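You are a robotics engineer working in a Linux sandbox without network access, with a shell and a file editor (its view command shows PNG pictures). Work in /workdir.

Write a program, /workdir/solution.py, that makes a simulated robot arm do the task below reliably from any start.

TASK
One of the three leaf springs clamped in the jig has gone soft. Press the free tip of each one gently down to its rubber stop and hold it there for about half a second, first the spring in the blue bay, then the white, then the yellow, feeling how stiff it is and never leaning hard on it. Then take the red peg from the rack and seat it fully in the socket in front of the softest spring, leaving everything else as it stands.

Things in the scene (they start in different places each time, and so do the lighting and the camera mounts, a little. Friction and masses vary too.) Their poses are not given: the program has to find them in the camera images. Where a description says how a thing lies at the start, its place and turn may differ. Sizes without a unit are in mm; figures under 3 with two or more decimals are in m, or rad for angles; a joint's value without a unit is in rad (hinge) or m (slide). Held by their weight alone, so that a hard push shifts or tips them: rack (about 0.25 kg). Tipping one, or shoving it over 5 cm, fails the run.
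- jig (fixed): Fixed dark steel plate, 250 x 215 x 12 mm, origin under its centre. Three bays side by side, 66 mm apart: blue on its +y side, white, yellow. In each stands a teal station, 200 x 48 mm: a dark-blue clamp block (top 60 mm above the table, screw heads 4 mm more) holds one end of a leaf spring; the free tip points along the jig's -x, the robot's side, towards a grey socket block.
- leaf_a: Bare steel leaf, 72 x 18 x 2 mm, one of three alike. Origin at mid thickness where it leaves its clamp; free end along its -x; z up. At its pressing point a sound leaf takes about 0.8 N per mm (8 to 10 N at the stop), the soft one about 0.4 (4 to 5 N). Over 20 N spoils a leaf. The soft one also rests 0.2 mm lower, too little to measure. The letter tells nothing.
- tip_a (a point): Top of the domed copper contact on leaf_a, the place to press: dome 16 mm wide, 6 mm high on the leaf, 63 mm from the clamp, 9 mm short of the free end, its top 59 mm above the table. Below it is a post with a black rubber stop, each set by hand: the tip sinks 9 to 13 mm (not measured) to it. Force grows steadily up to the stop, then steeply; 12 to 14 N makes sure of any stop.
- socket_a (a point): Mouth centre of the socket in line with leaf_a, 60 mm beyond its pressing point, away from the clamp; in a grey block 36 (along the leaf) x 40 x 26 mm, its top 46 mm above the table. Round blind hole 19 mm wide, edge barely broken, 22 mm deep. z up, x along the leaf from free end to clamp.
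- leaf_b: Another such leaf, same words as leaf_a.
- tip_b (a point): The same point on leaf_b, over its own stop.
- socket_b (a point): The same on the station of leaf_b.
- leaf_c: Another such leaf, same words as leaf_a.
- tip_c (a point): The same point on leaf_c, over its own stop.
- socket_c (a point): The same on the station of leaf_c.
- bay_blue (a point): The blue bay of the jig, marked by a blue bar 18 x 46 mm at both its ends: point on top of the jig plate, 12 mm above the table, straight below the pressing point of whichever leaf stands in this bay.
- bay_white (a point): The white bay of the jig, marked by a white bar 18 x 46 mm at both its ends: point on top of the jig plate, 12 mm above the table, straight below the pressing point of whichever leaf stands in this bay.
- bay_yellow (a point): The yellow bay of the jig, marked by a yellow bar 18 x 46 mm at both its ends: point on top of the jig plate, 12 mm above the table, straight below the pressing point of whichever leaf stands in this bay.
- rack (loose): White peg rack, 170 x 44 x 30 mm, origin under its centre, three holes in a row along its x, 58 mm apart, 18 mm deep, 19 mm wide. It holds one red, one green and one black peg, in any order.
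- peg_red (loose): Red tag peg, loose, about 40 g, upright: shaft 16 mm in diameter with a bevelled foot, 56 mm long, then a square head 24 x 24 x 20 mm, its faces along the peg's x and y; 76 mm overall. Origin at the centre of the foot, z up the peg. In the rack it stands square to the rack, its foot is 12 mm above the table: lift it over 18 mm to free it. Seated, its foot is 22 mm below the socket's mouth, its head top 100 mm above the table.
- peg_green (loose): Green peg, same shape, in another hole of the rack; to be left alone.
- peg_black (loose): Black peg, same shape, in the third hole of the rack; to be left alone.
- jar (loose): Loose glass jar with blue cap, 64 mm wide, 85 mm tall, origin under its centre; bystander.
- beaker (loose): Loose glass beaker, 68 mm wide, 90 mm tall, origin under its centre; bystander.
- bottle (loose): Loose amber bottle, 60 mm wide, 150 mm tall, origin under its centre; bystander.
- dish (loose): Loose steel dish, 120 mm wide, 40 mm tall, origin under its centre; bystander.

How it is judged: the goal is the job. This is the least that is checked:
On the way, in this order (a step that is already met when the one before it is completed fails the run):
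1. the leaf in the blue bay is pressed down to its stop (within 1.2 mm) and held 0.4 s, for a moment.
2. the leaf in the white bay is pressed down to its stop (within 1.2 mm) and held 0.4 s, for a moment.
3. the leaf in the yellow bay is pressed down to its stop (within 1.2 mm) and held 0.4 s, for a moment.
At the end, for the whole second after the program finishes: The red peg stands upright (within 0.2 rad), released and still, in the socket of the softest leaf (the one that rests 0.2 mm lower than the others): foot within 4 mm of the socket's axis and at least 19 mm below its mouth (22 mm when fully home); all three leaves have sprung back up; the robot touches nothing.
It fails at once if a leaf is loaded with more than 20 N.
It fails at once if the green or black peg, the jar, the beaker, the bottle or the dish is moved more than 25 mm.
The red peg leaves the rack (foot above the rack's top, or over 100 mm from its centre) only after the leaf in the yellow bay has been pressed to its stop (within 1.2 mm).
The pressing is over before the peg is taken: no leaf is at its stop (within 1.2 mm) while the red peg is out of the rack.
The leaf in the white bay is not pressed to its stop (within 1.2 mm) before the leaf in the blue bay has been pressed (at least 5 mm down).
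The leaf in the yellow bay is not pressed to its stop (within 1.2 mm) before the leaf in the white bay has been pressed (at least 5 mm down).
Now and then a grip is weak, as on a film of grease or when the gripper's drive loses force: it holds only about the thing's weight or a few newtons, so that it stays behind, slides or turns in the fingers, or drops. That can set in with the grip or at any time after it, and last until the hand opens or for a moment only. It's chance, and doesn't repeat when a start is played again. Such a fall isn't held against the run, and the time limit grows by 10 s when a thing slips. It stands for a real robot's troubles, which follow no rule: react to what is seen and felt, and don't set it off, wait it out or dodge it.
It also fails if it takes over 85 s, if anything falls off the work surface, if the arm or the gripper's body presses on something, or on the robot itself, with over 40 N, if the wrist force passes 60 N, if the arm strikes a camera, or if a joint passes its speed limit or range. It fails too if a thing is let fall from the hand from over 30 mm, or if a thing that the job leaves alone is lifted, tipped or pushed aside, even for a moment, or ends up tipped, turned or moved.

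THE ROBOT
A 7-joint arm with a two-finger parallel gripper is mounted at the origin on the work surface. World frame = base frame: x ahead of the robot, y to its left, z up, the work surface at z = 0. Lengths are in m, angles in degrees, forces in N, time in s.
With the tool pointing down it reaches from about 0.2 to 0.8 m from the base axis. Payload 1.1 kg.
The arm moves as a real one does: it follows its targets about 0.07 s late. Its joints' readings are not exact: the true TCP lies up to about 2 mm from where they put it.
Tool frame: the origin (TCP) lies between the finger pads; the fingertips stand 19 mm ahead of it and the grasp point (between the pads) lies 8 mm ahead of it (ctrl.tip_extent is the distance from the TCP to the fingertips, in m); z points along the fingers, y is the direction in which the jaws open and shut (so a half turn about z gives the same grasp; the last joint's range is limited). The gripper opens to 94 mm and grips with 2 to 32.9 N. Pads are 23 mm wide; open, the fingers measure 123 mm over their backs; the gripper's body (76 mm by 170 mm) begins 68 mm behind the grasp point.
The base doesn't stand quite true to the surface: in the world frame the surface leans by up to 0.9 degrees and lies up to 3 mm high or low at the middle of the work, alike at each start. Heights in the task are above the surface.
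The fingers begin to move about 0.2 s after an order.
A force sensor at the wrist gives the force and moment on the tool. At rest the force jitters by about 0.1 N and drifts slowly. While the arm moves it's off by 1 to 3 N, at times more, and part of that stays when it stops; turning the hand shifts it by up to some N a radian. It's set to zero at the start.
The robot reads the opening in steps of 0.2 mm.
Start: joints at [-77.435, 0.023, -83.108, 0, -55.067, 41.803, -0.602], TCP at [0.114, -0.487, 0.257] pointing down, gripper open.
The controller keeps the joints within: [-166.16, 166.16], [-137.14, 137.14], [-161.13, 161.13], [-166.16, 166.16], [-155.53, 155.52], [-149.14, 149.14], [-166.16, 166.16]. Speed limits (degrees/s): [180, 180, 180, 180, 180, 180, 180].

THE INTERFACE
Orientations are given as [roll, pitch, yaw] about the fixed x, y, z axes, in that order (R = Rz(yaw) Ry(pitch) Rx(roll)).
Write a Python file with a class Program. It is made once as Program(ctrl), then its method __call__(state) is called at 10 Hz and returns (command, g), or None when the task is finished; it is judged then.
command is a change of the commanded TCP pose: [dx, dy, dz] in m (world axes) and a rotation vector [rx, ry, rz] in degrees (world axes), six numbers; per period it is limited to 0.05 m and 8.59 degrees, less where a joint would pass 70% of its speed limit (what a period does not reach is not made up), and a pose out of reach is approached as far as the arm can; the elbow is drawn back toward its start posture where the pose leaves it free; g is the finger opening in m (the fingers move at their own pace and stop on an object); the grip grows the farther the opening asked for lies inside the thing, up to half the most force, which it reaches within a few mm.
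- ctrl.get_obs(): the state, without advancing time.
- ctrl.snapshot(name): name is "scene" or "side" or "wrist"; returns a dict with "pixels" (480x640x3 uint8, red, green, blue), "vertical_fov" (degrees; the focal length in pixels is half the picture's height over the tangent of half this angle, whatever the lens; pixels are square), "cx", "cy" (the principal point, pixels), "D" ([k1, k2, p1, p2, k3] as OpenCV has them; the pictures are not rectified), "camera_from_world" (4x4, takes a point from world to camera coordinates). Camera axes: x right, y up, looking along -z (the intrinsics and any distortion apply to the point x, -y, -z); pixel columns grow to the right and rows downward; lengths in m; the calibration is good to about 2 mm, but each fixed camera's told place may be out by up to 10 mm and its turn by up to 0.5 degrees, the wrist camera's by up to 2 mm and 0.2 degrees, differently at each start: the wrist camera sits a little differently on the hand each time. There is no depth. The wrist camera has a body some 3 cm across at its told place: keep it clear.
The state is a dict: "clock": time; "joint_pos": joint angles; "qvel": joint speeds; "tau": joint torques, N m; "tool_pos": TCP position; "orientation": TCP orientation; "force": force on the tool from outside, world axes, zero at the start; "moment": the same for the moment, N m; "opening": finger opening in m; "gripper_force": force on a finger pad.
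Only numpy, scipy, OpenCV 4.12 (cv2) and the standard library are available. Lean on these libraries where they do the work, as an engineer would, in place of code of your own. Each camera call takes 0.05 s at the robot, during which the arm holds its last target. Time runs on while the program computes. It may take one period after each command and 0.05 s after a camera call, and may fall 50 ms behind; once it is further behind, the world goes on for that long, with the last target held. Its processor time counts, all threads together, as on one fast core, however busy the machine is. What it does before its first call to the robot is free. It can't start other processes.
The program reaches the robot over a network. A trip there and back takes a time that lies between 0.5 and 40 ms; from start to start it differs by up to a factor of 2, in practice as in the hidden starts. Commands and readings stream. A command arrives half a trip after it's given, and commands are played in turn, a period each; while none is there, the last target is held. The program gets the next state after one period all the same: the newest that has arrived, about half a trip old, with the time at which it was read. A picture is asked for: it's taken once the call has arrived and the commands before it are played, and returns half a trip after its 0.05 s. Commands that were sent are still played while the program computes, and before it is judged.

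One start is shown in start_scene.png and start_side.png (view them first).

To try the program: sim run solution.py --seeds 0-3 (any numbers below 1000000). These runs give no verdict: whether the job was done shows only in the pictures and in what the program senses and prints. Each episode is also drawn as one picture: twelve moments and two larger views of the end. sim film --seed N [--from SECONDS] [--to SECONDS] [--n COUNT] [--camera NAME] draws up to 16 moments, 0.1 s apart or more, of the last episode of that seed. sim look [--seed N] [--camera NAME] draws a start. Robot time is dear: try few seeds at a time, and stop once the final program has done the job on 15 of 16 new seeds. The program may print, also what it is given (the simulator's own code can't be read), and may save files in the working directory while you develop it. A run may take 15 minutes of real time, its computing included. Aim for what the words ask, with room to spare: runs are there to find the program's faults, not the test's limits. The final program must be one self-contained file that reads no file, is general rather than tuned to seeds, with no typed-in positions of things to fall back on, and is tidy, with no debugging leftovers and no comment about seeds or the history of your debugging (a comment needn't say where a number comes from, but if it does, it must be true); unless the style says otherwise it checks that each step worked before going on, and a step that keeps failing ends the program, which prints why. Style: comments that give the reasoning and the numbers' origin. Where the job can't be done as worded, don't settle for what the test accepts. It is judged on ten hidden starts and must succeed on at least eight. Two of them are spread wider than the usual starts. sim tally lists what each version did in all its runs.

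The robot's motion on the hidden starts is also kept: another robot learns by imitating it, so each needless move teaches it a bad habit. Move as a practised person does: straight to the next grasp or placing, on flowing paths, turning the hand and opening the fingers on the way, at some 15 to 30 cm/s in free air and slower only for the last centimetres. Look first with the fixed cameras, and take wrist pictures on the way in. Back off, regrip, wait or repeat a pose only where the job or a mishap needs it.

View /workdir/start_scene.png

View /workdir/start_side.png

```bash
cd /workdir; ls -la; sim --help; sim run --help; sim look --help; sim film --help; nproc; python3 -c "import cv2,scipy,numpy;print(cv2.__version__,scipy.__version__,numpy.__version__)"
```

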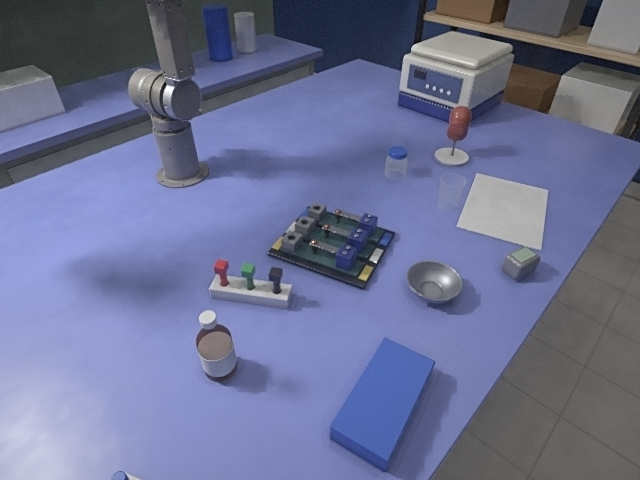

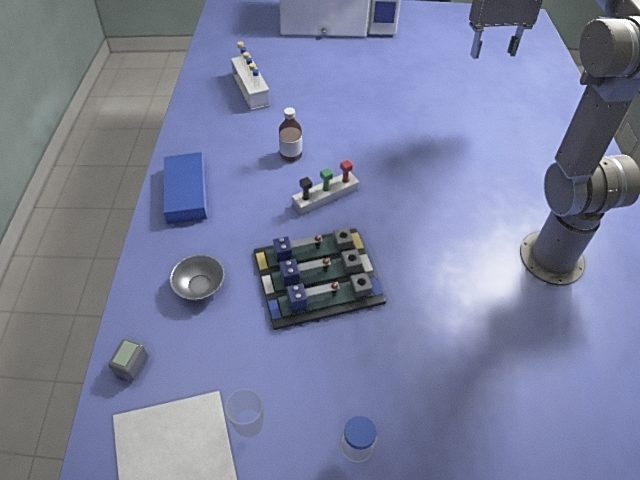

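```text
total 808
drwxr-xr-x  3 agent agent   4096 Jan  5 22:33 .
drwxr-xr-x 23 root  root    4096 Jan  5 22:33 ..
drwxr-xr-x  2 agent agent   4096 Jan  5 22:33 pics
-rw-r--r--  1 agent agent 385129 Jan  1  1970 start_scene.png
-rw-r--r--  1 agent agent 421906 Jan  1  1970 start_side.png
usage: sim [-h] {run,look,film,tally} ...

positional arguments:
  {run,look,film,tally}

options:
  -h, --help            show this help message and exit
usage: sim run [-h] [--seeds SEEDS] [--film] program

positional arguments:
  program

options:
  -h, --help     show this help message and exit
  --seeds SEEDS
  --film
usage: sim look [-h] [--seed SEED] [--camera CAMERA]

options:
  -h, --help       show this help message and exit
  --seed SEED
  --camera CAMERA
usage: sim film [-h] [--seed SEED] [--from START] [--to STOP] [--n N]
                [--camera CAMERA]

options:
  -h, --help       show this help message and exit
  --seed SEED
  --from START
  --to STOP
  --n N
  --camera CAMERA
4
4.12.0 1.16.1 2.3.5
```

```bash
cd /workdir; for s in 1 2 3; do sim look --seed $s; done; sim look --seed 1 --camera wrist; ls -la pics; sim tally
```

```text
picture: /workdir/pics/look_1.png
picture: /workdir/pics/look_2.png
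picture: /workdir/pics/look_3.png
picture: /workdir/pics/look_4.png
total 1496
drwxr-xr-x 2 agent agent   4096 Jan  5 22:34 .
drwxr-xr-x 3 agent agent   4096 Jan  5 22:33 ..
-rw-r--r-- 1 agent agent 400642 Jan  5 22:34 look_1.png
-rw-r--r-- 1 agent agent 398974 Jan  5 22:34 look_2.png
-rw-r--r-- 1 agent agent 386826 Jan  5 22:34 look_3.png
-rw-r--r-- 1 agent agent 327697 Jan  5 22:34 look_4.png
no runs yet
```

```bash
cd /workdir; python3 -c "
import cv2,numpy as np
a=[cv2.imread(f'pics/look_{i}.png') for i in range(1,5)]
print([x.shape for x in a])
cv2.imwrite('m.png',np.vstack([np.hstack(a[:2]),np.hstack(a[2:])]))"
```

View /workdir/m.png

```text
[(480, 640, 3), (480, 640, 3), (480, 640, 3), (480, 640, 3)]
```

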